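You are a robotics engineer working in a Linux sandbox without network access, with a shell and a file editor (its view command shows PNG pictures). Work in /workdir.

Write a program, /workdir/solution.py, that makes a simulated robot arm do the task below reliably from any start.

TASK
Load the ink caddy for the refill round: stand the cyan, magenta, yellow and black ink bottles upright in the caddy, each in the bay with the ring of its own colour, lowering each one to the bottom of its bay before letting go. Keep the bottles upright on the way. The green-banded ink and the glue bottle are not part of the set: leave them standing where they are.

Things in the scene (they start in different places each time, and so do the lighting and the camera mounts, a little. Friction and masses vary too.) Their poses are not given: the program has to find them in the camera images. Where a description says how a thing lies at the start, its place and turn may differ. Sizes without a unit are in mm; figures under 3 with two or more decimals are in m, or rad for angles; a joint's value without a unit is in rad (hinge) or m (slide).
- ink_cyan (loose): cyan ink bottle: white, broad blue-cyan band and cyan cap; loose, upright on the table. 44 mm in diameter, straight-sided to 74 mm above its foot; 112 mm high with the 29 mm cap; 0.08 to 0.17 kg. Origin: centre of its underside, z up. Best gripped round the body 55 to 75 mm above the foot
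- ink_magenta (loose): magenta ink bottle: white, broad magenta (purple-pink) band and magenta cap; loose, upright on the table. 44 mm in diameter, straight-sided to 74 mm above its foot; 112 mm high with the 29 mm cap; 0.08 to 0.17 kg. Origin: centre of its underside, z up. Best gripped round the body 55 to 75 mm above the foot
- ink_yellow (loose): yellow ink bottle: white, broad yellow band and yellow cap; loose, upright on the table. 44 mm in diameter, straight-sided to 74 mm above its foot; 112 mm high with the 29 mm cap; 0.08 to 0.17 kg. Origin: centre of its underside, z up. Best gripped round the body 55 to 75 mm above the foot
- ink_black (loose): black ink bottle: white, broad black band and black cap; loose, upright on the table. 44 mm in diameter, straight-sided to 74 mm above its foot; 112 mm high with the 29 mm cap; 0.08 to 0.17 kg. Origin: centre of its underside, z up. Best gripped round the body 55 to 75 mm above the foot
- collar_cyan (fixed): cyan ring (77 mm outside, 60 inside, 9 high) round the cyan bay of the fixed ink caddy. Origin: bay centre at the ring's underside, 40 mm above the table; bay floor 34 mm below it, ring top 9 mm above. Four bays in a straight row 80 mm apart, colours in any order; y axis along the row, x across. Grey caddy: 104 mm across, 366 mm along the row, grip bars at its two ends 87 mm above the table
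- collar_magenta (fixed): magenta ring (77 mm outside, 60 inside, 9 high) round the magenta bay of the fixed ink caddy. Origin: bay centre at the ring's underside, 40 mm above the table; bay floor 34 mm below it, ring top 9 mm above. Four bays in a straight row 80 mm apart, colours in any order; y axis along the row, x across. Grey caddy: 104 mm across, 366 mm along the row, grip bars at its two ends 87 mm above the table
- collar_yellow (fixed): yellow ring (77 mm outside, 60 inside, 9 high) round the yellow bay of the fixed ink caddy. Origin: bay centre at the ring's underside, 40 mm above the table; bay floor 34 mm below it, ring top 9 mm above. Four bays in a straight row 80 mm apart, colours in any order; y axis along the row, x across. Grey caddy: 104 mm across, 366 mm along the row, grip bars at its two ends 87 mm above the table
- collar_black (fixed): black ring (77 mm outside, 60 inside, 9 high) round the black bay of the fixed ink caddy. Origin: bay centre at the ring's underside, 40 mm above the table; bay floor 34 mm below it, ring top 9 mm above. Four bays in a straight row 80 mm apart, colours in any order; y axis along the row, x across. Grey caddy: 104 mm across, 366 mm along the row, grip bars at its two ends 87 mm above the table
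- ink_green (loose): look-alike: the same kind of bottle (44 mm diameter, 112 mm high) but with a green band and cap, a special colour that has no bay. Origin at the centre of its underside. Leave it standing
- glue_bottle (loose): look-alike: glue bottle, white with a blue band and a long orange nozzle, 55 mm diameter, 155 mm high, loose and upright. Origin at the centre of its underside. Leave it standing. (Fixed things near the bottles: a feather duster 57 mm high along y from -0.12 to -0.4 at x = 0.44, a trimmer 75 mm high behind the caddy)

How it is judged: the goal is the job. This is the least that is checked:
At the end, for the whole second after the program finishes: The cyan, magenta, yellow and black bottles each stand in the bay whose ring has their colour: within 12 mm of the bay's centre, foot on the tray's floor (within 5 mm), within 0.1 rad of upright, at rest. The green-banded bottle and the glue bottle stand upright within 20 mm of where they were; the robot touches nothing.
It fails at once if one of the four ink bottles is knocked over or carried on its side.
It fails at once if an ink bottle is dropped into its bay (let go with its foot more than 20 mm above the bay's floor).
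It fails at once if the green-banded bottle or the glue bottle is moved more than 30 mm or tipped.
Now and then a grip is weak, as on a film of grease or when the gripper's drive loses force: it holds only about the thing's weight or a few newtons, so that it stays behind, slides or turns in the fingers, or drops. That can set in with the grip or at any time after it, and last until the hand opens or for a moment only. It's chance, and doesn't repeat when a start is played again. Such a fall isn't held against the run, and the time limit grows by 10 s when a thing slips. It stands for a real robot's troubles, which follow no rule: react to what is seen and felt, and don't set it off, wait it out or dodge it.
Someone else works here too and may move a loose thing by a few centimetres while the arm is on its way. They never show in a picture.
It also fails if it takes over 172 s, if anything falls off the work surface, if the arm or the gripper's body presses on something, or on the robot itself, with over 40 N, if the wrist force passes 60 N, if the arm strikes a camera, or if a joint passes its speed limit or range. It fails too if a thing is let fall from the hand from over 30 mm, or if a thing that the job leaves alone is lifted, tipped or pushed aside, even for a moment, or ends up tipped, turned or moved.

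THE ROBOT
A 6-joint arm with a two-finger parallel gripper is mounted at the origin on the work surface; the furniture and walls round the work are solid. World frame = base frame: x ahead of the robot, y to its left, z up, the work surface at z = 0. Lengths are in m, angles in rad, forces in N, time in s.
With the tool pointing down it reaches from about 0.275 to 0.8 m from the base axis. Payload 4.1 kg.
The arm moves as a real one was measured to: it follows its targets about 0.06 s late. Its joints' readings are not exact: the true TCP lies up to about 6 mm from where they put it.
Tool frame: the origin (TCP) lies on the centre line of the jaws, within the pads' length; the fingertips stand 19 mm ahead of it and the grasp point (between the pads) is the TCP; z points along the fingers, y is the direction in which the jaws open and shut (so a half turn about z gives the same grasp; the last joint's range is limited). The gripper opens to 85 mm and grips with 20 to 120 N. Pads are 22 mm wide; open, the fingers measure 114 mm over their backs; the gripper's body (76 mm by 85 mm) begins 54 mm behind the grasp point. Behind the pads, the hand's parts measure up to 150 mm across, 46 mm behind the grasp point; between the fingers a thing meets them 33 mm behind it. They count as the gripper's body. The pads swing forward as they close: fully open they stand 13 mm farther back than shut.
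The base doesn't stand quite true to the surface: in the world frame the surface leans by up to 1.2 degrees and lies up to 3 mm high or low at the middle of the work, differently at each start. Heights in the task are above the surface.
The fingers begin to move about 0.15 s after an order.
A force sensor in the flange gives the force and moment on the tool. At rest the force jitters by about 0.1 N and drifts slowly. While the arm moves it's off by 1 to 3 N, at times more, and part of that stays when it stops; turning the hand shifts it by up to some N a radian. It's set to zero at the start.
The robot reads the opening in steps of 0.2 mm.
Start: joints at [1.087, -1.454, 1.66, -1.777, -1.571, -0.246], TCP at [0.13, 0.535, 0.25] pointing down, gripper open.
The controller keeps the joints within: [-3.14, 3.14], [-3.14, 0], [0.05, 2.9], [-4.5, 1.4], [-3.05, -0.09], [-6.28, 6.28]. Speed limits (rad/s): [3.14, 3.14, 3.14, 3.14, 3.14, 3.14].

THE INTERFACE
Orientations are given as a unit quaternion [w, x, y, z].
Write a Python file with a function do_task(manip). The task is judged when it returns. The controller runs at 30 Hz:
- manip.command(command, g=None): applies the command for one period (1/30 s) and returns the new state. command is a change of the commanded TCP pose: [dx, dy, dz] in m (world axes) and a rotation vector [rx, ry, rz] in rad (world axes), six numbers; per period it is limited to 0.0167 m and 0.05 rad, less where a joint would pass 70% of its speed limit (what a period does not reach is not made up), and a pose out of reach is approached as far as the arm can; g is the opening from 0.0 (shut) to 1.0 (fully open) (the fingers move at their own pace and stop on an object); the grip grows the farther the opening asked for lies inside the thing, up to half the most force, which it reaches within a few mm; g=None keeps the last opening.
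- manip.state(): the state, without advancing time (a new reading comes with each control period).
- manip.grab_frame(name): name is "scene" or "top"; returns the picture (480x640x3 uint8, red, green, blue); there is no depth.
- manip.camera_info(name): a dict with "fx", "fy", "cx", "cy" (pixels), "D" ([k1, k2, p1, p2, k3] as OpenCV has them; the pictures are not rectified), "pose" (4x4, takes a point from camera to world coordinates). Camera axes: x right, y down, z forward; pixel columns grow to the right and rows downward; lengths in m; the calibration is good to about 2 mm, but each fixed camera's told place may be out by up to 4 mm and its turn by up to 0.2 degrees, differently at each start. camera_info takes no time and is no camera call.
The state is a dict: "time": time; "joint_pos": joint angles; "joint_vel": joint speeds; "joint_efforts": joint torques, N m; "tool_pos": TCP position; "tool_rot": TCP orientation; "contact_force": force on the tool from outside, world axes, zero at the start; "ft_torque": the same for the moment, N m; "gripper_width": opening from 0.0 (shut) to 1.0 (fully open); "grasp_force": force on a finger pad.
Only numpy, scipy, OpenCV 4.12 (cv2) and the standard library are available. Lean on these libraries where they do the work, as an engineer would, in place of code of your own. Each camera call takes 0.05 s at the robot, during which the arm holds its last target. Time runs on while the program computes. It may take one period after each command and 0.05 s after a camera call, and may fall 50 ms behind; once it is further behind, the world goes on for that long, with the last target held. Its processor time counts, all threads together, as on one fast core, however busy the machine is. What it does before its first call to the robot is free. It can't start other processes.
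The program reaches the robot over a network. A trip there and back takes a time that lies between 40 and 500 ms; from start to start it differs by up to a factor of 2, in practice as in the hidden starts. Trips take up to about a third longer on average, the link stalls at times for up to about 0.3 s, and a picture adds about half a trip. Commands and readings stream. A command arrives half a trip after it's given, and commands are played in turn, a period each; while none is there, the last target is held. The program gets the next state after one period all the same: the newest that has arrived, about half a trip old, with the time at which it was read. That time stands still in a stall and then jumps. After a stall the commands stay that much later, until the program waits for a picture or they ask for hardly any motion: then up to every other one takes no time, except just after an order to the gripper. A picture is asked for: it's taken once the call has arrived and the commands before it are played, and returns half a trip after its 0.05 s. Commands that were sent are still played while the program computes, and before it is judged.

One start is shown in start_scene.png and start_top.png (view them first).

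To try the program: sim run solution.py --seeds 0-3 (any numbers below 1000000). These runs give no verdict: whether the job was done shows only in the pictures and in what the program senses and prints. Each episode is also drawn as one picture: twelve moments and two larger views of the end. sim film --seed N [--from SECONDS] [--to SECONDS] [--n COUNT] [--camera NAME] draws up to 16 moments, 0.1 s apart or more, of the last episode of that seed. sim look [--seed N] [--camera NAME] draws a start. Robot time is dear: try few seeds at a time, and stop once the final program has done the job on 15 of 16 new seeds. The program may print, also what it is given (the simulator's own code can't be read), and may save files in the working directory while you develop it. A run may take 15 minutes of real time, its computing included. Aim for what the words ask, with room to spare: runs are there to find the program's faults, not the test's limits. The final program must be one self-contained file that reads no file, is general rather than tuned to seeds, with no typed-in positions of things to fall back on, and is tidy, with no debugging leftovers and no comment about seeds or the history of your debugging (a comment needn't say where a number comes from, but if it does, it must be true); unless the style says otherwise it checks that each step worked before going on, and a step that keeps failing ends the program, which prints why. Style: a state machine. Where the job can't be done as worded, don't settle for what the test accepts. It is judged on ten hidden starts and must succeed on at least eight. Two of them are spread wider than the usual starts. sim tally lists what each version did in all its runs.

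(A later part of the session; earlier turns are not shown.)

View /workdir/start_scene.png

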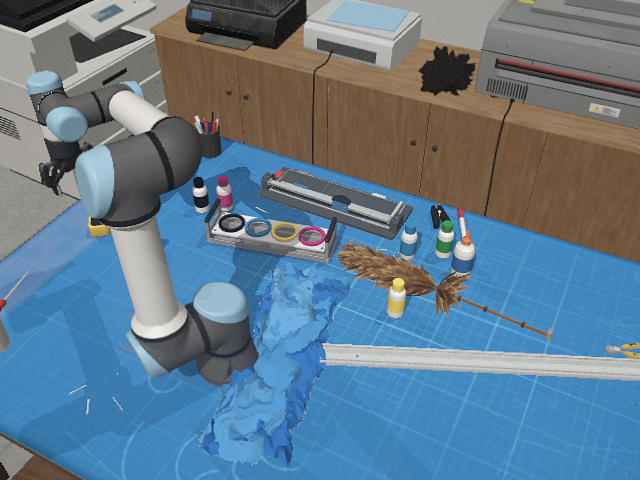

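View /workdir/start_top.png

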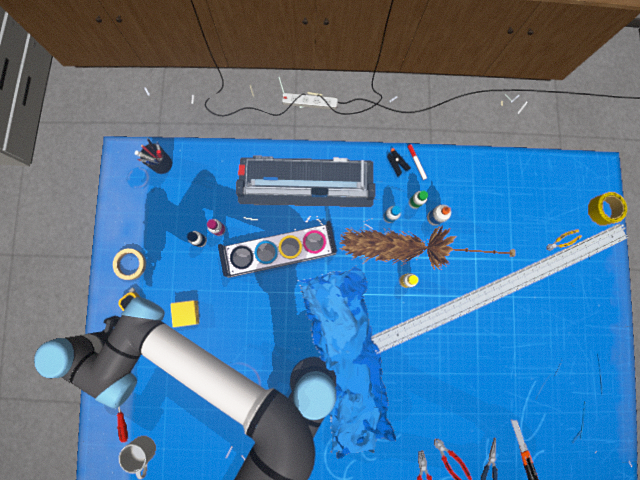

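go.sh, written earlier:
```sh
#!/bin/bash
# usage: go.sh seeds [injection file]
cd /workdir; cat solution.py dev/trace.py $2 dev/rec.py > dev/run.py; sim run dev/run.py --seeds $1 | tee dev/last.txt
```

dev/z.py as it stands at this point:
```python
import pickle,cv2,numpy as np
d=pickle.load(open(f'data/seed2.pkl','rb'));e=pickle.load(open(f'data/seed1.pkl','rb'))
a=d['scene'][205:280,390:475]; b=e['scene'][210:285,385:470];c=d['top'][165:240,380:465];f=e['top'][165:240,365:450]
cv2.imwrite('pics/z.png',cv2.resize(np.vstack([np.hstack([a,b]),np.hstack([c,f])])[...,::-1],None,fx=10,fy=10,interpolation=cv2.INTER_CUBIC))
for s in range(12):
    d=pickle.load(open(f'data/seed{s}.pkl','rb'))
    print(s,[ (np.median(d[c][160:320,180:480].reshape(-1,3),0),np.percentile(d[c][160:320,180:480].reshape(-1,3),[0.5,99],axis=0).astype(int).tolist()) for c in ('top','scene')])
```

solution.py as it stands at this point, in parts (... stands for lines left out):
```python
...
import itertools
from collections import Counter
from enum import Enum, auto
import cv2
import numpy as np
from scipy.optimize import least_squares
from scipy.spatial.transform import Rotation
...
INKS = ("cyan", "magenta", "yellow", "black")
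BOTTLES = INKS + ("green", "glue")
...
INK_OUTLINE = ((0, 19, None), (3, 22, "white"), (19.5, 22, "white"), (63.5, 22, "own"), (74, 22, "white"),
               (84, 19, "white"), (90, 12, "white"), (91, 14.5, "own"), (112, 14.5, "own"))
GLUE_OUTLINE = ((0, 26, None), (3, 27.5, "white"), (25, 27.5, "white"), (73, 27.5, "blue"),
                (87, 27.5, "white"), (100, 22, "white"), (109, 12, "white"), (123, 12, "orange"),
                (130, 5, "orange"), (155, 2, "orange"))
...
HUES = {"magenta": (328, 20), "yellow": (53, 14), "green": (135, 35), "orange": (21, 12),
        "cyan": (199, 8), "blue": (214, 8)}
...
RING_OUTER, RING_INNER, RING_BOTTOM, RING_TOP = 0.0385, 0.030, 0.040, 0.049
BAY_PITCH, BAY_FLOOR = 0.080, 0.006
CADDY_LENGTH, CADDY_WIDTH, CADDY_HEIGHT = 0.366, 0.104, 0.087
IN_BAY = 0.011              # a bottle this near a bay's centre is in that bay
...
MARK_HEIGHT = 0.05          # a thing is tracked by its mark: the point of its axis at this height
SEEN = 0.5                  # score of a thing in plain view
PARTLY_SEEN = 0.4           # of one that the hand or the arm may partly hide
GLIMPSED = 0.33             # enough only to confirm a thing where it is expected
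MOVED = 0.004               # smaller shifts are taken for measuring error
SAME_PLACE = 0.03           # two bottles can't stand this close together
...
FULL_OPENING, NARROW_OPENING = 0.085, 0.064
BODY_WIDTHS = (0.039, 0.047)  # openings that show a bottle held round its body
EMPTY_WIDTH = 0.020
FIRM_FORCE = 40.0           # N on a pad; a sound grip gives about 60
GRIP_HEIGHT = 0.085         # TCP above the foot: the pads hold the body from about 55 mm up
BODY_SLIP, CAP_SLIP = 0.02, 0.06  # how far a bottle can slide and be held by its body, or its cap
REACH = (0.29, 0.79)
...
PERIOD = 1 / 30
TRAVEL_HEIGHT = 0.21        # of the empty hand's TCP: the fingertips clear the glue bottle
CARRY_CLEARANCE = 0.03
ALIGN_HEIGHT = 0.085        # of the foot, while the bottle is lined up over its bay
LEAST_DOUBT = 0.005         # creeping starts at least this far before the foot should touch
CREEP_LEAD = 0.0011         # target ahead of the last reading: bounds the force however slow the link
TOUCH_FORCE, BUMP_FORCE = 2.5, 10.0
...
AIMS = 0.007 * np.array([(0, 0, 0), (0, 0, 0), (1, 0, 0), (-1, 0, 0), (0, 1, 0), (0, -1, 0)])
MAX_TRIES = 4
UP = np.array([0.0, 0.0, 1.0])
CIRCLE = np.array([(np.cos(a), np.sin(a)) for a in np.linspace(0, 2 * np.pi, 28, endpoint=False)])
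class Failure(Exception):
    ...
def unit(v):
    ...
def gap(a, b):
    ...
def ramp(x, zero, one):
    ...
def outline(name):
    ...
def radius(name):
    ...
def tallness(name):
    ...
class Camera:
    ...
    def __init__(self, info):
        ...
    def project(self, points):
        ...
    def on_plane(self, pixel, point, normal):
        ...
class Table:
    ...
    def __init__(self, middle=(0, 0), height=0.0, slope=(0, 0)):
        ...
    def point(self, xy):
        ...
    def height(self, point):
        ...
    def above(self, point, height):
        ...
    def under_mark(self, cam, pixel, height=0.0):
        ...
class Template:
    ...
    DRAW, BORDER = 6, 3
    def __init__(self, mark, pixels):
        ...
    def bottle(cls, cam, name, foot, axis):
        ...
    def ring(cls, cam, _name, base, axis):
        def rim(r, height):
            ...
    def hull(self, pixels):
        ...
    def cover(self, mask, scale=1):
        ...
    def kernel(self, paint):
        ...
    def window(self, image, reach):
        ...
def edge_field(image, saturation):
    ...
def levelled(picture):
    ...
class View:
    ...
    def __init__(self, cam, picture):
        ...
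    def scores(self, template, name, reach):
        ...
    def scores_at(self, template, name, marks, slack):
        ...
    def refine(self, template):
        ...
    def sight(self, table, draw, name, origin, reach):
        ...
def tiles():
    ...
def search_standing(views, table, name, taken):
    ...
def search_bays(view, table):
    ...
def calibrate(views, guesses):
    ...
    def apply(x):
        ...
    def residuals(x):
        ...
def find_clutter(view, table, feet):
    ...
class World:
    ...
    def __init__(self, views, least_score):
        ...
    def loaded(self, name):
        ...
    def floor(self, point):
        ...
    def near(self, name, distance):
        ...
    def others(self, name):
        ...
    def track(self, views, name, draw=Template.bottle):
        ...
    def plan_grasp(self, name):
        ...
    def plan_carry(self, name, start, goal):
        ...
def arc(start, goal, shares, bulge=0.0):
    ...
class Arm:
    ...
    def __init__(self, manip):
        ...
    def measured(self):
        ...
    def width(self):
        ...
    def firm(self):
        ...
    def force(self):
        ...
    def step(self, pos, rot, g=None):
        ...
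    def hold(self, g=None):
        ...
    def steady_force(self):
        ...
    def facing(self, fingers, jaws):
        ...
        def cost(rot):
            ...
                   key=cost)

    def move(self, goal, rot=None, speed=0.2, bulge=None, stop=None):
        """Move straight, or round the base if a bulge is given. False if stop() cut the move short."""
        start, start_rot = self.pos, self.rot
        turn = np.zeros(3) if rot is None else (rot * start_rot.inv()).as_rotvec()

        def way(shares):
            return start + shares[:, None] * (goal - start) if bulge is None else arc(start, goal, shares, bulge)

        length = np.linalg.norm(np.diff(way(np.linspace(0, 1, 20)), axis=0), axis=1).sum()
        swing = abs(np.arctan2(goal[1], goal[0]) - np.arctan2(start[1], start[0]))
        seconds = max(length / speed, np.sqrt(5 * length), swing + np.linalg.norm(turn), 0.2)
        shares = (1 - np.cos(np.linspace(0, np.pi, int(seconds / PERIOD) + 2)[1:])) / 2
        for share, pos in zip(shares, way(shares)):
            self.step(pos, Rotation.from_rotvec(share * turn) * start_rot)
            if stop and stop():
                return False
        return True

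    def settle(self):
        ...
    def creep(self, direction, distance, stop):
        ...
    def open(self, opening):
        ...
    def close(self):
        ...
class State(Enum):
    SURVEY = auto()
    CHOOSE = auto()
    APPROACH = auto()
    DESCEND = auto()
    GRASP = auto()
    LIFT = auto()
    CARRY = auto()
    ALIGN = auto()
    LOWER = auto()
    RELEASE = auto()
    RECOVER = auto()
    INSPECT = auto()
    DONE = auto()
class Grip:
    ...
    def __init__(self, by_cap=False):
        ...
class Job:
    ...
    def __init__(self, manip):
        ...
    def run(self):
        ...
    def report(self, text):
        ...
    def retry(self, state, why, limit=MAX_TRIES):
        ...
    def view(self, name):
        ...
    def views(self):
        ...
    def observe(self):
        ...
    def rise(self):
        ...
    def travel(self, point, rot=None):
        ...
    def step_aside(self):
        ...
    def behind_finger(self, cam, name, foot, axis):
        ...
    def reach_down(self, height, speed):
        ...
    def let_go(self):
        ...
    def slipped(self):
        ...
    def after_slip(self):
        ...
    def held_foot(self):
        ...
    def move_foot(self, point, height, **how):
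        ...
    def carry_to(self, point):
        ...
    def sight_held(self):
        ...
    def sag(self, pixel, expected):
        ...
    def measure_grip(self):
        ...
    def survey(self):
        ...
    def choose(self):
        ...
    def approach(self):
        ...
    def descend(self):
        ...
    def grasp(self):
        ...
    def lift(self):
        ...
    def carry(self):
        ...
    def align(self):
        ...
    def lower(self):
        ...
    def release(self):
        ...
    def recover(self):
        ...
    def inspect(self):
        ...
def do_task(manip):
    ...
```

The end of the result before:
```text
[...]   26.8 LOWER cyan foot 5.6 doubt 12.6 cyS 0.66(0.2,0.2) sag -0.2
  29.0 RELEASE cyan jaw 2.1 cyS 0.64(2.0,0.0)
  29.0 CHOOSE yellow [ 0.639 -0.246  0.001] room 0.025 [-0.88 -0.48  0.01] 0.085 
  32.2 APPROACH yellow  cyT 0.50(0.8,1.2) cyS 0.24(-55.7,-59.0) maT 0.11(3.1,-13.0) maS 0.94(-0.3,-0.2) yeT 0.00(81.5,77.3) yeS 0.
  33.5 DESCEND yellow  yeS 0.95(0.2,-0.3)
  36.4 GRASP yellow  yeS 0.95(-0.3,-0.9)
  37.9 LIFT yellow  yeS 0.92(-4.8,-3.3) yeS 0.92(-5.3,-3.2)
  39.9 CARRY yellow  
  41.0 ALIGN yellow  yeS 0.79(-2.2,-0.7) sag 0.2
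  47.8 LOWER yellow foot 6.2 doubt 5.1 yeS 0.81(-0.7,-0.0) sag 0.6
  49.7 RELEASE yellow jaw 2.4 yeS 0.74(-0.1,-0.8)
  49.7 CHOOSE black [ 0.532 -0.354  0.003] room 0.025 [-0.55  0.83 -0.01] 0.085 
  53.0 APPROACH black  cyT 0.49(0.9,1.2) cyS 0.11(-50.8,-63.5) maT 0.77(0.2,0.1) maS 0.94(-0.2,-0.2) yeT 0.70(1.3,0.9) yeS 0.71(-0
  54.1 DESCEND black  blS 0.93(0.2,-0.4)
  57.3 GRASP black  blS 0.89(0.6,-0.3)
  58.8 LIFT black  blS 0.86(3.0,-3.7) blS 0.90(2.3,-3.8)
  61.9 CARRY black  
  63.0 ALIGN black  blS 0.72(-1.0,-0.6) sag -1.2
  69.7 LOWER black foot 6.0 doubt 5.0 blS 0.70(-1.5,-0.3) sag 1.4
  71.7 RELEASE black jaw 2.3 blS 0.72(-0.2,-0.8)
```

```bash
cd /workdir; sim run solution.py --seeds 2000-2007 | tee dev/final1.txt
```

```text
seed 2000: ran (90.77 s, 1.19 s of it while the program computed)
  peaks (forces smoothed over 0.04 s; joint_speed as a share of its limit): {'wrist_N': 18.92, 'joint_speed': 0.48}; upsets: ['ink_cyan was moved 18 mm at 3.0 s']
  printed:
       4.5 s  the cyan bottle or one beside it was moved
      24.2 s  cyan is in its bay, 0.9 mm off centre
      42.8 s  black is in its bay, 0.4 mm off centre
      64.4 s  yellow is in its bay, 1.2 mm off centre
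      87.0 s  magenta is in its bay, 0.4 mm off centre
      89.4 s  the caddy is loaded
seed 2001: ran (90.47 s, 1.33 s of it while the program computed)
  peaks (forces smoothed over 0.04 s; joint_speed as a share of its limit): {'wrist_N': 22.72, 'joint_speed': 0.5}
  printed:
      23.0 s  black is in its bay, 0.4 mm off centre
      41.9 s  yellow is in its bay, 0.6 mm off centre
      65.2 s  magenta is in its bay, 1.3 mm off centre
      86.8 s  cyan is in its bay, 0.6 mm off centre
      89.1 s  the caddy is loaded
seed 2002: ran (108.36 s, 1.34 s of it while the program computed)
  peaks (forces smoothed over 0.04 s; joint_speed as a share of its limit): {'wrist_N': 16.34, 'joint_speed': 0.47}
  printed:
      25.9 s  cyan is in its bay, 3.1 mm off centre
      39.1 s  the grip on the yellow bottle was weak
      56.1 s  yellow is in its bay, 0.3 mm off centre
      81.1 s  magenta is in its bay, 0.7 mm off centre
     104.4 s  black is in its bay, 1.4 mm off centre
     106.9 s  the caddy is loaded
seed 2003: ran (97.18 s, 1.38 s of it while the program computed)
  peaks (forces smoothed over 0.04 s; joint_speed as a share of its limit): {'wrist_N': 22.18, 'joint_speed': 0.49}
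  printed:
      14.0 s  the arm didn't reach the black bay
      26.2 s  black is in its bay, 2.2 mm off centre
      45.3 s  cyan is in its bay, 0.5 mm off centre
      55.0 s  the grip on the yellow bottle was weak
      72.1 s  yellow is in its bay, 1.6 mm off centre
      85.1 s  the magenta bottle hangs 4 mm low
      94.0 s  magenta is in its bay, 0.7 mm off centre
      95.8 s  the caddy is loaded
seed 2004: ran (86.33 s, 1.29 s of it while the program computed)
  peaks (forces smoothed over 0.04 s; joint_speed as a share of its limit): {'wrist_N': 19.19, 'joint_speed': 0.45}; upsets: ['ink_cyan was moved 35 mm at 24.5 s']
  printed:
      22.9 s  magenta is in its bay, 1.8 mm off centre
      42.9 s  yellow is in its bay, 0.5 mm off centre
      62.8 s  cyan is in its bay, 0.1 mm off centre
      82.7 s  black is in its bay, 0.8 mm off centre
      85.0 s  the caddy is loaded
seed 2005: ran (98.52 s, 1.33 s of it while the program computed)
  peaks (forces smoothed over 0.04 s; joint_speed as a share of its limit): {'wrist_N': 21.09, 'joint_speed': 0.44}; upsets: ['ink_cyan was moved 27 mm at 5.0 s']
  printed:
      12.3 s  the grip on the magenta bottle was weak
      28.8 s  magenta is in its bay, 0.7 mm off centre
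      30.8 s  the cyan bottle or one beside it was moved
      38.5 s  the grip on the cyan bottle was weak
      53.0 s  cyan is in its bay, 0.2 mm off centre
      73.1 s  yellow is in its bay, 0.8 mm off centre
      94.9 s  black is in its bay, 1.3 mm off centre
      97.1 s  the caddy is loaded
seed 2006: ran (106.27 s, 1.27 s of it while the program computed)
  peaks (forces smoothed over 0.04 s; joint_speed as a share of its limit): {'wrist_N': 18.09, 'joint_speed': 0.46}; upsets: ['ink_cyan was moved 24 mm at 3.4 s']
  printed:
       4.7 s  the black bottle or one beside it was moved
      16.8 s  the arm didn't reach the black bay
      31.2 s  black is in its bay, 1.0 mm off centre
      54.9 s  cyan is in its bay, 0.8 mm off centre
      77.6 s  yellow is in its bay, 0.4 mm off centre
     102.1 s  magenta is in its bay, 0.6 mm off centre
     104.8 s  the caddy is loaded
seed 2007: ran (105.32 s, 1.39 s of it while the program computed)
  peaks (forces smoothed over 0.04 s; joint_speed as a share of its limit): {'wrist_N': 23.61, 'joint_speed': 0.54}; upsets: ['ink_cyan was moved 34 mm at 30.5 s']
  printed:
      26.8 s  magenta is in its bay, 0.1 mm off centre
      41.0 s  the yellow bottle hangs 3 mm low
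      49.8 s  yellow is in its bay, 0.9 mm off centre
      75.2 s  black is in its bay, 0.1 mm off centre
     101.8 s  cyan is in its bay, 0.8 mm off centre
     103.9 s  the caddy is loaded
seed 2000 drawn, picture: /workdir/pics/film_64_2000.png
seed 2001 drawn, picture: /workdir/pics/film_64_2001.png
seed 2002 drawn, picture: /workdir/pics/film_64_2002.png
seed 2003 drawn, picture: /workdir/pics/film_64_2003.png
seed 2004 drawn, picture: /workdir/pics/film_64_2004.png
seed 2005 drawn, picture: /workdir/pics/film_64_2005.png
seed 2006 drawn, picture: /workdir/pics/film_64_2006.png
seed 2007 drawn, picture: /workdir/pics/film_64_2007.png
8 run
```

```bash
cd /workdir; cat > dev/inj2.py <<'E'

def _l(self): raise Failure('test end')
Job.lower=_l
_pc=World.plan_carry
def _p(self,*a):
    r=_pc(self,*a);print(a,r);return r
World.plan_carry=_p
E
dev/go.sh 2003 dev/inj2.py; h=$(awk '/rec /{print $2}' dev/last.txt); python3 - <<E
import pickle,numpy as np
np.set_printoptions(precision=2,suppress=True,linewidth=220)
d=pickle.load(open('data/r_$h.pkl','rb'));p=None
for c,g,s in d['log'][::3]:
    if 8.8<s['time']<15: print('%.2f'%s['time'],c*1e3,s['tool_pos']*1e3,'%.1f'%(np.linalg.norm(c-p)*333),s['joint_pos'],s['contact_force'])
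    p=c
E
```

```text
seed 2003: ran (16.94 s, 1.28 s of it while the program computed)
  peaks (forces smoothed over 0.04 s; joint_speed as a share of its limit): {'wrist_N': 4.81, 'joint_speed': 0.47}
  printed:
    rec 3d7ee6
    ('black', array([0.49006852, 0.51589852, 0.00983598]), array([0.37774011, 0.23447706, 0.00474737])) (0.11699999999999999, np.float64(-0.1))
      13.9 s  the arm didn't reach the black bay
    ('black', array([0.37936608, 0.23833531, 0.08363424]), array([0.37774011, 0.23447706, 0.00474737])) (0.11699999999999999, np.float64(0.0))
      15.6 s  stopped: test end
seed 2003 drawn, picture: /workdir/pics/film_65_2003.png
1 run
8.91 [489.72 516.31  93.33] [489.57 516.16  84.7 ] 1.3 [ 0.62 -0.95  1.4  -2.02 -1.58 -1.31] [-0.2  -1.66 -2.02]
9.01 [489.71 516.32  94.83] [489.58 516.22  88.63] 0.5 [ 0.62 -0.96  1.4  -2.01 -1.58 -1.31] [-0.2  -1.61 -1.49]
9.10 [489.71 516.32  94.83] [489.64 516.28  92.4 ] 0.0 [ 0.62 -0.96  1.39 -2.   -1.58 -1.31] [ 0.2  -1.82 -2.33]
9.20 [489.71 516.32  94.83] [489.66 516.33  94.61] 0.0 [ 0.62 -0.96  1.39 -2.   -1.58 -1.31] [-0.21 -1.62 -1.86]
9.58 [489.69 516.34  99.58] [489.63 516.26  94.65] 1.6 [ 0.62 -0.96  1.39 -2.   -1.58 -1.31] [ 0.01 -1.92 -2.2 ]
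9.68 [489.63 516.41 112.95] [489.63 516.24  94.65] 4.5 [ 0.62 -0.96  1.39 -2.   -1.58 -1.31] [ 0.   -1.71 -2.52]
9.80 [489.55 516.5  132.54] [489.38 516.13  98.68] 6.5 [ 0.62 -0.97  1.39 -1.99 -1.58 -1.31] [-0.27 -1.25 -3.57]
9.90 [489.46 516.61 154.8 ] [489.36 516.19 111.41] 7.4 [ 0.62 -0.98  1.37 -1.96 -1.58 -1.31] [ 1.06 -1.32 -3.01]
9.99 [489.37 516.71 175.72] [489.38 516.32 129.03] 7.0 [ 0.63 -0.99  1.35 -1.92 -1.58 -1.31] [ 0.29 -0.81 -1.6 ]
10.09 [489.3  516.79 191.5 ] [489.48 516.59 150.11] 5.3 [ 0.63 -1.01  1.32 -1.88 -1.58 -1.31] [ 0.26 -0.74 -2.04]
10.20 [489.27 516.83 199.3 ] [489.38 516.7  172.71] 2.6 [ 0.63 -1.03  1.28 -1.83 -1.58 -1.31] [-0.59 -1.87 -0.64]
10.28 [487.53 513.3  199.84] [489.38 516.83 187.32] 1.3 [ 0.63 -1.04  1.26 -1.8  -1.58 -1.31] [-1.21 -1.55 -0.62]
10.39 [478.36 495.12 199.87] [489.38 516.91 198.42] 6.8 [ 0.63 -1.04  1.24 -1.77 -1.58 -1.31] [ 0.41 -2.08 -0.97]
10.50 [461.51 463.24 199.92] [488.28 514.79 199.9 ] 12.0 [ 0.62 -1.05  1.24 -1.77 -1.58 -1.31] [ 1.65  0.52 -2.16]
10.60 [438.16 421.5  200.  ] [480.89 500.17 199.32] 15.9 [ 0.61 -1.09  1.3  -1.79 -1.58 -1.32] [ 1.76  0.53 -1.8 ]
10.69 [411.41 375.74 200.09] [467.35 474.1  199.34] 17.7 [ 0.59 -1.15  1.4  -1.82 -1.58 -1.34] [ 1.02  0.97 -2.79]
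10.80 [386.18 332.62 200.2 ] [443.91 431.4  199.65] 16.6 [ 0.56 -1.26  1.56 -1.87 -1.58 -1.38] [ 0.86 -1.7  -0.86]
10.89 [367.55 297.5  200.31] [420.91 391.68 199.92] 13.2 [ 0.52 -1.36  1.69 -1.89 -1.58 -1.41] [ 0.49 -2.61 -1.07]
10.99 [358.4  272.56 200.41] [395.66 348.78 200.18] 8.8 [ 0.47 -1.47  1.82 -1.91 -1.58 -1.46] [-0.04 -2.46 -1.11]
11.08 [358.02 256.66 200.52] [376.01 313.74 200.32] 5.3 [ 0.42 -1.56  1.91 -1.92 -1.58 -1.51] [-0.89 -1.84 -1.43]
11.20 [363.   246.98 200.6 ] [361.75 280.98 200.47] 3.6 [ 0.37 -1.64  1.99 -1.92 -1.58 -1.56] [-0.82 -3.29 -2.17]
11.29 [369.37 240.97 200.67] [359.44 264.38 200.57] 2.9 [ 0.33 -1.67  2.02 -1.91 -1.58 -1.6 ] [ 0.22 -1.85 -1.79]
11.39 [374.35 237.26 200.72] [363.19 253.04 200.71] 2.1 [ 0.3  -1.68  2.02 -1.91 -1.58 -1.63] [-0.75 -1.94 -1.69]
11.49 [376.75 235.56 200.74] [369.38 246.04 200.63] 1.0 [ 0.28 -1.68  2.02 -1.91 -1.58 -1.65] [-0.55 -1.52 -2.62]
11.60 [376.92 235.43 198.6 ] [375.37 241.39 200.6 ] 0.7 [ 0.27 -1.67  2.01 -1.91 -1.58 -1.66] [ 0.06 -2.12 -2.03]
11.70 [376.96 235.38 188.88] [378.39 239.23 200.59] 3.2 [ 0.26 -1.67  2.01 -1.91 -1.58 -1.67] [ 0.05 -1.43 -2.17]
11.80 [377.02 235.32 176.74] [379.05 238.9  199.52] 4.0 [ 0.26 -1.67  2.01 -1.92 -1.58 -1.67] [ 0.   -1.49 -1.6 ]
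11.89 [377.05 235.29 169.29] [379.15 238.94 193.3 ] 2.5 [ 0.26 -1.66  2.03 -1.94 -1.58 -1.67] [ 0.51 -0.8  -1.04]
11.99 [377.05 235.28 168.74] [379.03 238.84 181.39] 0.2 [ 0.26 -1.65  2.05 -1.97 -1.58 -1.67] [ 0.11 -1.26 -1.83]
12.10 [377.05 235.28 168.74] [378.83 238.71 170.72] 0.0 [ 0.26 -1.64  2.07 -2.   -1.58 -1.67] [-0.18 -1.38 -2.29]
12.19 [377.05 235.28 168.74] [378.84 238.7  168.41] 0.0 [ 0.26 -1.64  2.07 -2.01 -1.58 -1.67] [-0.19 -1.68 -1.69]
12.29 [377.05 235.28 168.74] [378.98 238.75 168.56] 0.0 [ 0.26 -1.64  2.07 -2.01 -1.58 -1.67] [-0.08 -1.46 -1.59]
12.39 [377.05 235.28 168.74] [379.   238.76 168.6 ] 0.0 [ 0.26 -1.64  2.07 -2.01 -1.58 -1.67] [-0.08 -1.65 -1.5 ]
12.49 [377.05 235.28 168.74] [379.01 238.77 168.61] 0.0 [ 0.26 -1.64  2.07 -2.01 -1.58 -1.67] [ 0.06 -1.66 -1.65]
12.60 [377.05 235.28 168.74] [379.01 238.75 168.63] 0.0 [ 0.26 -1.64  2.07 -2.01 -1.58 -1.67] [-0.23 -1.93 -1.71]
12.68 [377.05 235.28 168.74] [379.   238.77 168.62] 0.0 [ 0.26 -1.64  2.07 -2.01 -1.58 -1.67] [-0.14 -1.61 -1.67]
12.78 [377.05 235.28 168.74] [378.99 238.77 168.61] 0.0 [ 0.26 -1.64  2.07 -2.01 -1.58 -1.67] [ 0.03 -1.53 -1.6 ]
12.89 [377.05 235.28 168.74] [379.02 238.74 168.62] 0.0 [ 0.26 -1.64  2.07 -2.01 -1.58 -1.67] [ 0.02 -1.8  -1.81]
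13.00 [377.05 235.28 168.74] [378.99 238.76 168.61] 0.0 [ 0.26 -1.64  2.07 -2.01 -1.58 -1.67] [-0.08 -1.75 -1.61]
13.09 [377.05 235.28 168.74] [378.99 238.75 168.59] 0.0 [ 0.26 -1.64  2.07 -2.01 -1.58 -1.67] [-0.11 -1.67 -1.77]
13.18 [377.05 235.28 168.74] [379.02 238.76 168.62] 0.0 [ 0.26 -1.64  2.07 -2.01 -1.58 -1.67] [-0.25 -1.48 -1.66]
13.29 [377.05 235.28 168.74] [379.   238.77 168.62] 0.0 [ 0.26 -1.64  2.07 -2.01 -1.58 -1.67] [-0.12 -1.64 -1.72]
13.40 [377.05 235.28 168.74] [379.02 238.76 168.64] 0.0 [ 0.26 -1.64  2.07 -2.01 -1.58 -1.67] [ 0.08 -1.71 -1.76]
13.50 [377.05 235.28 168.74] [379.02 238.76 168.64] 0.0 [ 0.26 -1.64  2.07 -2.01 -1.58 -1.67] [-0.21 -1.74 -1.67]
13.60 [377.05 235.28 168.74] [379.   238.78 168.62] 0.0 [ 0.26 -1.64  2.07 -2.01 -1.58 -1.67] [-0.21 -1.54 -1.61]
13.70 [377.05 235.28 168.74] [379.   238.77 168.64] 0.0 [ 0.26 -1.64  2.07 -2.01 -1.58 -1.67] [-0.07 -1.65 -1.55]
13.80 [377.05 235.28 168.74] [379.01 238.76 168.62] 0.0 [ 0.26 -1.64  2.07 -2.01 -1.58 -1.67] [-0.3  -1.74 -1.74]
13.88 [377.05 235.28 168.74] [379.01 238.76 168.63] 0.0 [ 0.26 -1.64  2.07 -2.01 -1.58 -1.67] [-0.18 -1.5  -1.77]
14.00 [377.04 235.29 170.58] [379.02 238.75 168.64] 0.6 [ 0.26 -1.64  2.07 -2.01 -1.58 -1.67] [-0.35 -1.68 -1.6 ]
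14.10 [377.01 235.33 179.1 ] [379.02 238.75 168.63] 2.8 [ 0.26 -1.64  2.07 -2.01 -1.58 -1.67] [-0.17 -1.58 -1.64]
14.19 [376.96 235.39 190.49] [378.91 238.73 169.11] 3.8 [ 0.26 -1.64  2.07 -2.   -1.58 -1.67] [-0.32 -1.4  -2.28]
14.30 [376.92 235.43 199.01] [378.78 238.76 175.69] 2.8 [ 0.26 -1.65  2.06 -1.98 -1.58 -1.67] [ 0.36 -1.94 -2.73]
14.40 [376.82 235.27 200.85] [378.9  238.85 186.75] 0.6 [ 0.26 -1.66  2.04 -1.95 -1.58 -1.67] [ 0.27 -1.97 -1.28]
14.50 [375.72 233.32 200.85] [379.02 238.92 196.78] 0.7 [ 0.26 -1.67  2.02 -1.93 -1.58 -1.67] [-0.04 -1.91 -1.48]
14.59 [374.96 231.97 200.85] [379.06 238.94 200.79] 0.5 [ 0.26 -1.67  2.01 -1.92 -1.58 -1.67] [ 0.3  -1.36 -1.28]
14.69 [374.98 231.95 196.17] [378.24 237.69 200.84] 1.6 [ 0.26 -1.67  2.01 -1.91 -1.58 -1.67] [ 0.16 -1.7  -1.82]
14.78 [375.02 231.89 184.86] [377.22 236.02 200.72] 3.8 [ 0.26 -1.68  2.02 -1.91 -1.58 -1.67] [-0.06 -1.44 -1.67]
14.89 [375.07 231.84 173.54] [377.05 235.45 198.78] 3.8 [ 0.26 -1.68  2.02 -1.92 -1.58 -1.68] [-0.64 -1.18 -0.2 ]
14.98 [375.09 231.81 168.86] [377.14 235.46 190.7 ] 1.6 [ 0.26 -1.67  2.04 -1.94 -1.58 -1.68] [-0.02 -1.21 -1.35]
```

```bash
cd /workdir; python3 - <<'E'
s=open('solution.py').read()
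i=s.index("\n        def way(shares):");j=s.index("            self.step(pos, Rotation.from_rotvec(share")
s=s[:i]+'''        knots = np.linspace(0, 1, 200)
        way = start + np.outer(knots, goal - start) if bulge is None else arc(start, goal, knots, bulge)
        along = np.r_[0, np.cumsum(np.linalg.norm(np.diff(way, axis=0), axis=1))]
        length = along[-1]
        swing = abs(np.arctan2(goal[1], goal[0]) - np.arctan2(start[1], start[0]))
        seconds = max(length / speed, np.sqrt(5 * length), swing + np.linalg.norm(turn), 0.2)
        for share in (1 - np.cos(np.linspace(0, np.pi, int(seconds / PERIOD) + 2)[1:])) / 2:
            pos = np.array([np.interp(share * length, along, axis) for axis in way.T])
'''+s[j:]
open('solution.py','w').write(s)
E
sed -n '/def move(self/,/def settle/p' solution.py; sim run solution.py --seeds 3000-3007 | tee dev/final2.txt
```

```text
    def move(self, goal, rot=None, speed=0.2, bulge=None, stop=None):
        """Move straight, or round the base if a bulge is given. False if stop() cut the move short."""
        start, start_rot = self.pos, self.rot
        turn = np.zeros(3) if rot is None else (rot * start_rot.inv()).as_rotvec()
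        knots = np.linspace(0, 1, 200)
        way = start + np.outer(knots, goal - start) if bulge is None else arc(start, goal, knots, bulge)
        along = np.r_[0, np.cumsum(np.linalg.norm(np.diff(way, axis=0), axis=1))]
        length = along[-1]
        swing = abs(np.arctan2(goal[1], goal[0]) - np.arctan2(start[1], start[0]))
        seconds = max(length / speed, np.sqrt(5 * length), swing + np.linalg.norm(turn), 0.2)
        for share in (1 - np.cos(np.linspace(0, np.pi, int(seconds / PERIOD) + 2)[1:])) / 2:
            pos = np.array([np.interp(share * length, along, axis) for axis in way.T])
            self.step(pos, Rotation.from_rotvec(share * turn) * start_rot)
            if stop and stop():
                return False
        return True

    def settle(self):
seed 3000: ran (114.62 s, 1.36 s of it while the program computed)
  peaks (forces smoothed over 0.04 s; joint_speed as a share of its limit): {'wrist_N': 19.13, 'joint_speed': 0.51}; upsets: ['ink_cyan was moved 17 mm at 3.5 s']
  printed:
       4.9 s  the cyan bottle or one beside it was moved
      16.8 s  the cyan bottle hangs 7 mm low
      29.0 s  cyan is in its bay, 1.7 mm off centre
      51.8 s  magenta is in its bay, 1.0 mm off centre
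      65.2 s  the grip on the yellow bottle was weak
      69.3 s  the grip on the yellow bottle was weak
      87.5 s  yellow is in its bay, 0.5 mm off centre
     110.8 s  black is in its bay, 1.7 mm off centre
     113.2 s  the caddy is loaded
seed 3001: ran (98.44 s, 1.3 s of it while the program computed)
  peaks (forces smoothed over 0.04 s; joint_speed as a share of its limit): {'wrist_N': 21.84, 'joint_speed': 0.43}
  printed:
      25.6 s  cyan is in its bay, 0.4 mm off centre
      47.6 s  magenta is in its bay, 1.6 mm off centre
      71.0 s  yellow is in its bay, 1.0 mm off centre
      94.7 s  black is in its bay, 0.9 mm off centre
      97.0 s  the caddy is loaded
seed 3002: ran (86.36 s, 1.31 s of it while the program computed)
  peaks (forces smoothed over 0.04 s; joint_speed as a share of its limit): {'wrist_N': 17.04, 'joint_speed': 0.47}
  printed:
      21.4 s  black is in its bay, 0.3 mm off centre
      42.3 s  magenta is in its bay, 1.1 mm off centre
      63.1 s  cyan is in its bay, 1.1 mm off centre
      83.0 s  yellow is in its bay, 0.5 mm off centre
      85.0 s  the caddy is loaded
seed 3003: ran (84.72 s, 1.27 s of it while the program computed)
  peaks (forces smoothed over 0.04 s; joint_speed as a share of its limit): {'wrist_N': 21.55, 'joint_speed': 0.48}
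  printed:
      21.8 s  cyan is in its bay, 1.1 mm off centre
      40.8 s  black is in its bay, 1.6 mm off centre
      60.2 s  yellow is in its bay, 0.5 mm off centre
      81.3 s  magenta is in its bay, 1.1 mm off centre
      83.3 s  the caddy is loaded
seed 3004: ran (108.67 s, 1.37 s of it while the program computed)
  peaks (forces smoothed over 0.04 s; joint_speed as a share of its limit): {'wrist_N': 22.23, 'joint_speed': 0.44}
  printed:
      26.1 s  yellow is in its bay, 0.8 mm off centre
      48.1 s  cyan is in its bay, 0.8 mm off centre
      61.7 s  the grip on the black bottle was weak
      79.6 s  black is in its bay, 1.0 mm off centre
     104.6 s  magenta is in its bay, 0.4 mm off centre
     107.2 s  the caddy is loaded
seed 3005: ran (105.77 s, 1.1 s of it while the program computed)
  peaks (forces smoothed over 0.04 s; joint_speed as a share of its limit): {'wrist_N': 18.07, 'joint_speed': 0.34}; upsets: ['ink_cyan was moved 35 mm at 51.9 s']
  printed:
      25.8 s  black is in its bay, 0.4 mm off centre
      50.0 s  yellow is in its bay, 0.7 mm off centre
      53.3 s  the cyan bottle or one beside it was moved
      76.9 s  cyan is in its bay, 1.2 mm off centre
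     102.1 s  magenta is in its bay, 0.7 mm off centre
     104.3 s  the caddy is loaded
seed 3006: ran (109.14 s, 1.29 s of it while the program computed)
  peaks (forces smoothed over 0.04 s; joint_speed as a share of its limit): {'wrist_N': 19.49, 'joint_speed': 0.44}; upsets: ['ink_cyan was moved 27 mm at 3.4 s']
  printed:
       4.6 s  the cyan bottle or one beside it was moved
      15.6 s  the grip on the cyan bottle was weak
      33.2 s  cyan is in its bay, 1.6 mm off centre
      56.1 s  black is in its bay, 0.7 mm off centre
      67.9 s  the grip on the yellow bottle was weak
      83.6 s  yellow is in its bay, 1.8 mm off centre
     105.6 s  magenta is in its bay, 0.2 mm off centre
     107.7 s  the caddy is loaded
seed 3007: ran (94.77 s, 1.43 s of it while the program computed)
  peaks (forces smoothed over 0.04 s; joint_speed as a share of its limit): {'wrist_N': 20.62, 'joint_speed': 0.47}; upsets: ['ink_cyan was moved 22 mm at 45.8 s']
  printed:
      24.7 s  magenta is in its bay, 0.8 mm off centre
      43.8 s  black is in its bay, 0.5 mm off centre
      47.0 s  the cyan bottle or one beside it was moved
      68.2 s  cyan is in its bay, 0.4 mm off centre
      91.4 s  yellow is in its bay, 1.4 mm off centre
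      93.4 s  the caddy is loaded
seed 3000 drawn, picture: /workdir/pics/film_73_3000.png
seed 3001 drawn, picture: /workdir/pics/film_73_3001.png
seed 3002 drawn, picture: /workdir/pics/film_73_3002.png
seed 3003 drawn, picture: /workdir/pics/film_73_3003.png
seed 3004 drawn, picture: /workdir/pics/film_73_3004.png
seed 3005 drawn, picture: /workdir/pics/film_73_3005.png
seed 3006 drawn, picture: /workdir/pics/film_73_3006.png
seed 3007 drawn, picture: /workdir/pics/film_73_3007.png
8 run
```

```bash
cd /workdir; sim run solution.py --seeds 3008-3015 | tee dev/final3.txt | grep -v drawn; sim tally; python3 - <<'E'
import cv2,glob,numpy as np
T=[]
for s in range(3000,3016):
    im=cv2.imread(glob.glob(f'pics/film_*_{s}.png')[0])
    a=cv2.resize(im[55:165,70:240],(278,180),interpolation=cv2.INTER_CUBIC);b=im[810:990,130:480];c=im[800:980,740:1080]
    t=cv2.convertScaleAbs(np.hstack([a,b,c]),alpha=1.5);cv2.putText(t,str(s),(3,170),0,0.6,(255,255,255),2);T.append(t)
cv2.imwrite('pics/z.png',np.vstack([np.hstack(T[i:i+2]) for i in range(0,16,2)]))
E
```

View /workdir/pics/z.png

```text
seed 3008: ran (105.41 s, 1.47 s of it while the program computed)
  peaks (forces smoothed over 0.04 s; joint_speed as a share of its limit): {'wrist_N': 21.06, 'joint_speed': 0.51}; upsets: ['ink_cyan was moved 26 mm at 3.5 s']
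  printed:
       6.9 s  the cyan bottle or one beside it was moved
      33.0 s  cyan is in its bay, 2.1 mm off centre
      54.5 s  black is in its bay, 0.3 mm off centre
      77.0 s  yellow is in its bay, 0.4 mm off centre
     101.3 s  magenta is in its bay, 0.0 mm off centre
     104.0 s  the caddy is loaded
seed 3009: ran (104.35 s, 1.28 s of it while the program computed)
  peaks (forces smoothed over 0.04 s; joint_speed as a share of its limit): {'wrist_N': 24.75, 'joint_speed': 0.48}; upsets: ['ink_cyan was moved 21 mm at 38.5 s']
  printed:
      14.7 s  the grip on the yellow bottle was weak
      33.1 s  yellow is in its bay, 1.6 mm off centre
      55.0 s  black is in its bay, 0.3 mm off centre
      77.3 s  magenta is in its bay, 0.4 mm off centre
     100.3 s  cyan is in its bay, 1.3 mm off centre
     102.9 s  the caddy is loaded
seed 3010: ran (107.99 s, 1.38 s of it while the program computed)
  peaks (forces smoothed over 0.04 s; joint_speed as a share of its limit): {'wrist_N': 18.15, 'joint_speed': 0.32}; upsets: ['ink_cyan was moved 18 mm at 3.8 s']
  printed:
      25.5 s  black is in its bay, 0.8 mm off centre
      48.0 s  cyan is in its bay, 0.2 mm off centre
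      71.3 s  yellow is in its bay, 0.2 mm off centre
      85.1 s  the grip on the magenta bottle was weak
     104.3 s  magenta is in its bay, 0.8 mm off centre
     106.6 s  the caddy is loaded
seed 3011: ran (96.67 s, 1.13 s of it while the program computed)
  peaks (forces smoothed over 0.04 s; joint_speed as a share of its limit): {'wrist_N': 19.18, 'joint_speed': 0.48}; upsets: ['ink_cyan was moved 27 mm at 29.5 s']
  printed:
      11.9 s  the grip on the black bottle was weak
      27.6 s  black is in its bay, 2.7 mm off centre
      46.6 s  yellow is in its bay, 1.6 mm off centre
      67.0 s  magenta is in its bay, 0.3 mm off centre
      77.6 s  the grip on the cyan bottle was weak
      93.0 s  cyan is in its bay, 2.3 mm off centre
      95.3 s  the caddy is loaded
seed 3012: ran (113.77 s, 1.13 s of it while the program computed)
  peaks (forces smoothed over 0.04 s; joint_speed as a share of its limit): {'wrist_N': 22.7, 'joint_speed': 0.49}
  printed:
      29.4 s  yellow is in its bay, 1.1 mm off centre
      52.6 s  black is in its bay, 1.1 mm off centre
      65.2 s  the grip on the cyan bottle was weak
      83.7 s  cyan is in its bay, 0.5 mm off centre
     109.7 s  magenta is in its bay, 0.3 mm off centre
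     112.3 s  the caddy is loaded
seed 3013: ran (98.99 s, 1.62 s of it while the program computed)
  peaks (forces smoothed over 0.04 s; joint_speed as a share of its limit): {'wrist_N': 19.12, 'joint_speed': 0.46}
  printed:
      24.2 s  yellow is in its bay, 1.0 mm off centre
      45.4 s  black is in its bay, 1.4 mm off centre
      65.8 s  magenta is in its bay, 0.5 mm off centre
      78.4 s  the grip on the cyan bottle was weak
      95.4 s  cyan is in its bay, 0.3 mm off centre
      97.6 s  the caddy is loaded
seed 3014: ran (96.47 s, 1.14 s of it while the program computed)
  peaks (forces smoothed over 0.04 s; joint_speed as a share of its limit): {'wrist_N': 19.68, 'joint_speed': 0.49}; upsets: ['ink_cyan was moved 22 mm at 4.9 s']
  printed:
       6.1 s  the magenta bottle or one beside it was moved
      26.2 s  magenta is in its bay, 0.7 mm off centre
      49.1 s  black is in its bay, 0.6 mm off centre
      72.0 s  cyan is in its bay, 0.7 mm off centre
      93.2 s  yellow is in its bay, 1.0 mm off centre
      95.1 s  the caddy is loaded
seed 3015: ran (102.02 s, 1.48 s of it while the program computed)
  peaks (forces smoothed over 0.04 s; joint_speed as a share of its limit): {'wrist_N': 21.01, 'joint_speed': 0.47}; upsets: ['ink_cyan was moved 17 mm at 3.4 s']
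  printed:
       4.7 s  the yellow bottle or one beside it was moved
      25.3 s  yellow is in its bay, 1.9 mm off centre
      33.6 s  the grip on the cyan bottle was weak
      37.8 s  the grip on the cyan bottle was weak
      53.4 s  cyan is in its bay, 1.4 mm off centre
      75.5 s  black is in its bay, 1.5 mm off centre
      98.5 s  magenta is in its bay, 1.7 mm off centre
     100.6 s  the caddy is loaded
8 run
versions 1-1: 2 runs
version 2, dev/grab.py: 14 runs, on seeds 2-11,100,105,116,120; peak wrist force 0 N, highest fall 0 mm, largest shift of a thing to be left alone 0 mm
version 3, dev/exp.py: 1 runs, on seeds 4; peak wrist force 26 N, highest fall 0 mm, largest shift of a thing to be left alone 0 mm
version 4, dev/run.py: 2 runs, on seeds 0-1; peak wrist force 18 N, highest fall 0 mm, largest shift of a thing to be left alone 0 mm
version 5, dev/run.py: 4 runs, on seeds 2-5; peak wrist force 20 N, highest fall 0 mm, largest shift of a thing to be left alone 0 mm
version 6, dev/run.py: 6 runs, on seeds 6-11; peak wrist force 20 N, highest fall 0 mm, largest shift of a thing to be left alone 0 mm
version 7, dev/run.py: 1 runs, on seeds 7; peak wrist force 12 N, highest fall 0 mm, largest shift of a thing to be left alone 0 mm
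version 8, dev/run.py: 1 runs, on seeds 7; peak wrist force 16 N, highest fall 1 mm, largest shift of a thing to be left alone 0 mm
version 9, dev/surv.py: 24 runs, on seeds 100-123; peak wrist force 0 N, highest fall 0 mm, largest shift of a thing to be left alone 0 mm
version 10, dev/run.py: 1 runs, on seeds 120; peak wrist force 21 N, highest fall 0 mm, largest shift of a thing to be left alone 0 mm
version 11, solution.py: 8 runs, on seeds 2000-2007; peak wrist force 24 N, highest fall 0 mm, largest shift of a thing to be left alone 0 mm
version 12, dev/run.py: 1 runs, on seeds 2003; peak wrist force 5 N, highest fall 0 mm, largest shift of a thing to be left alone 0 mm
version 13, solution.py as it stands: 16 runs, on seeds 3000-3015; peak wrist force 25 N, highest fall 0 mm, largest shift of a thing to be left alone 0 mm
```

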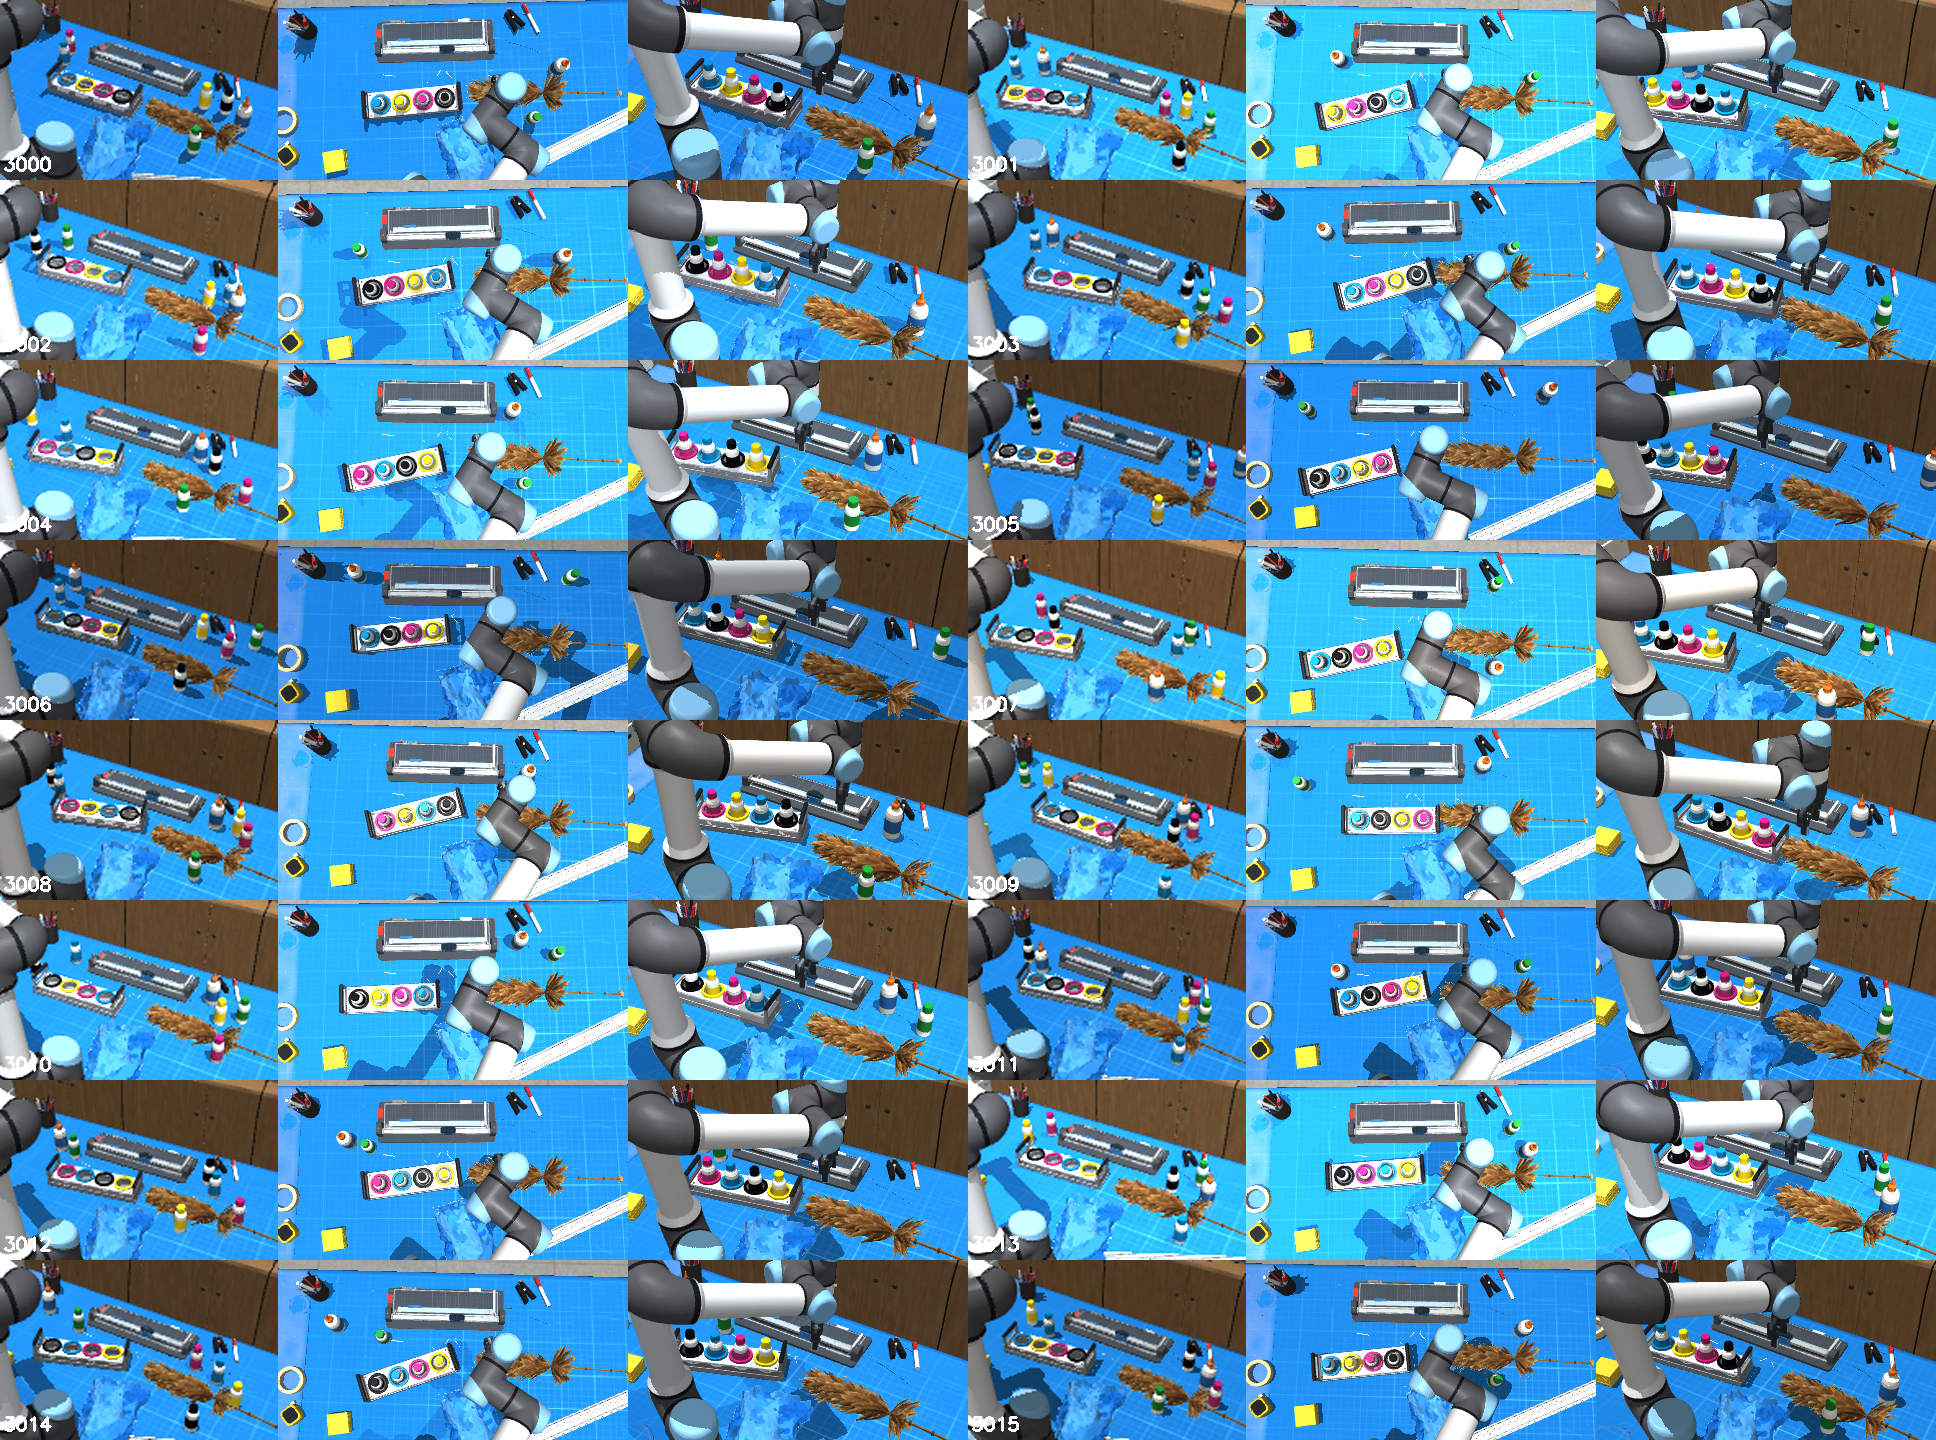

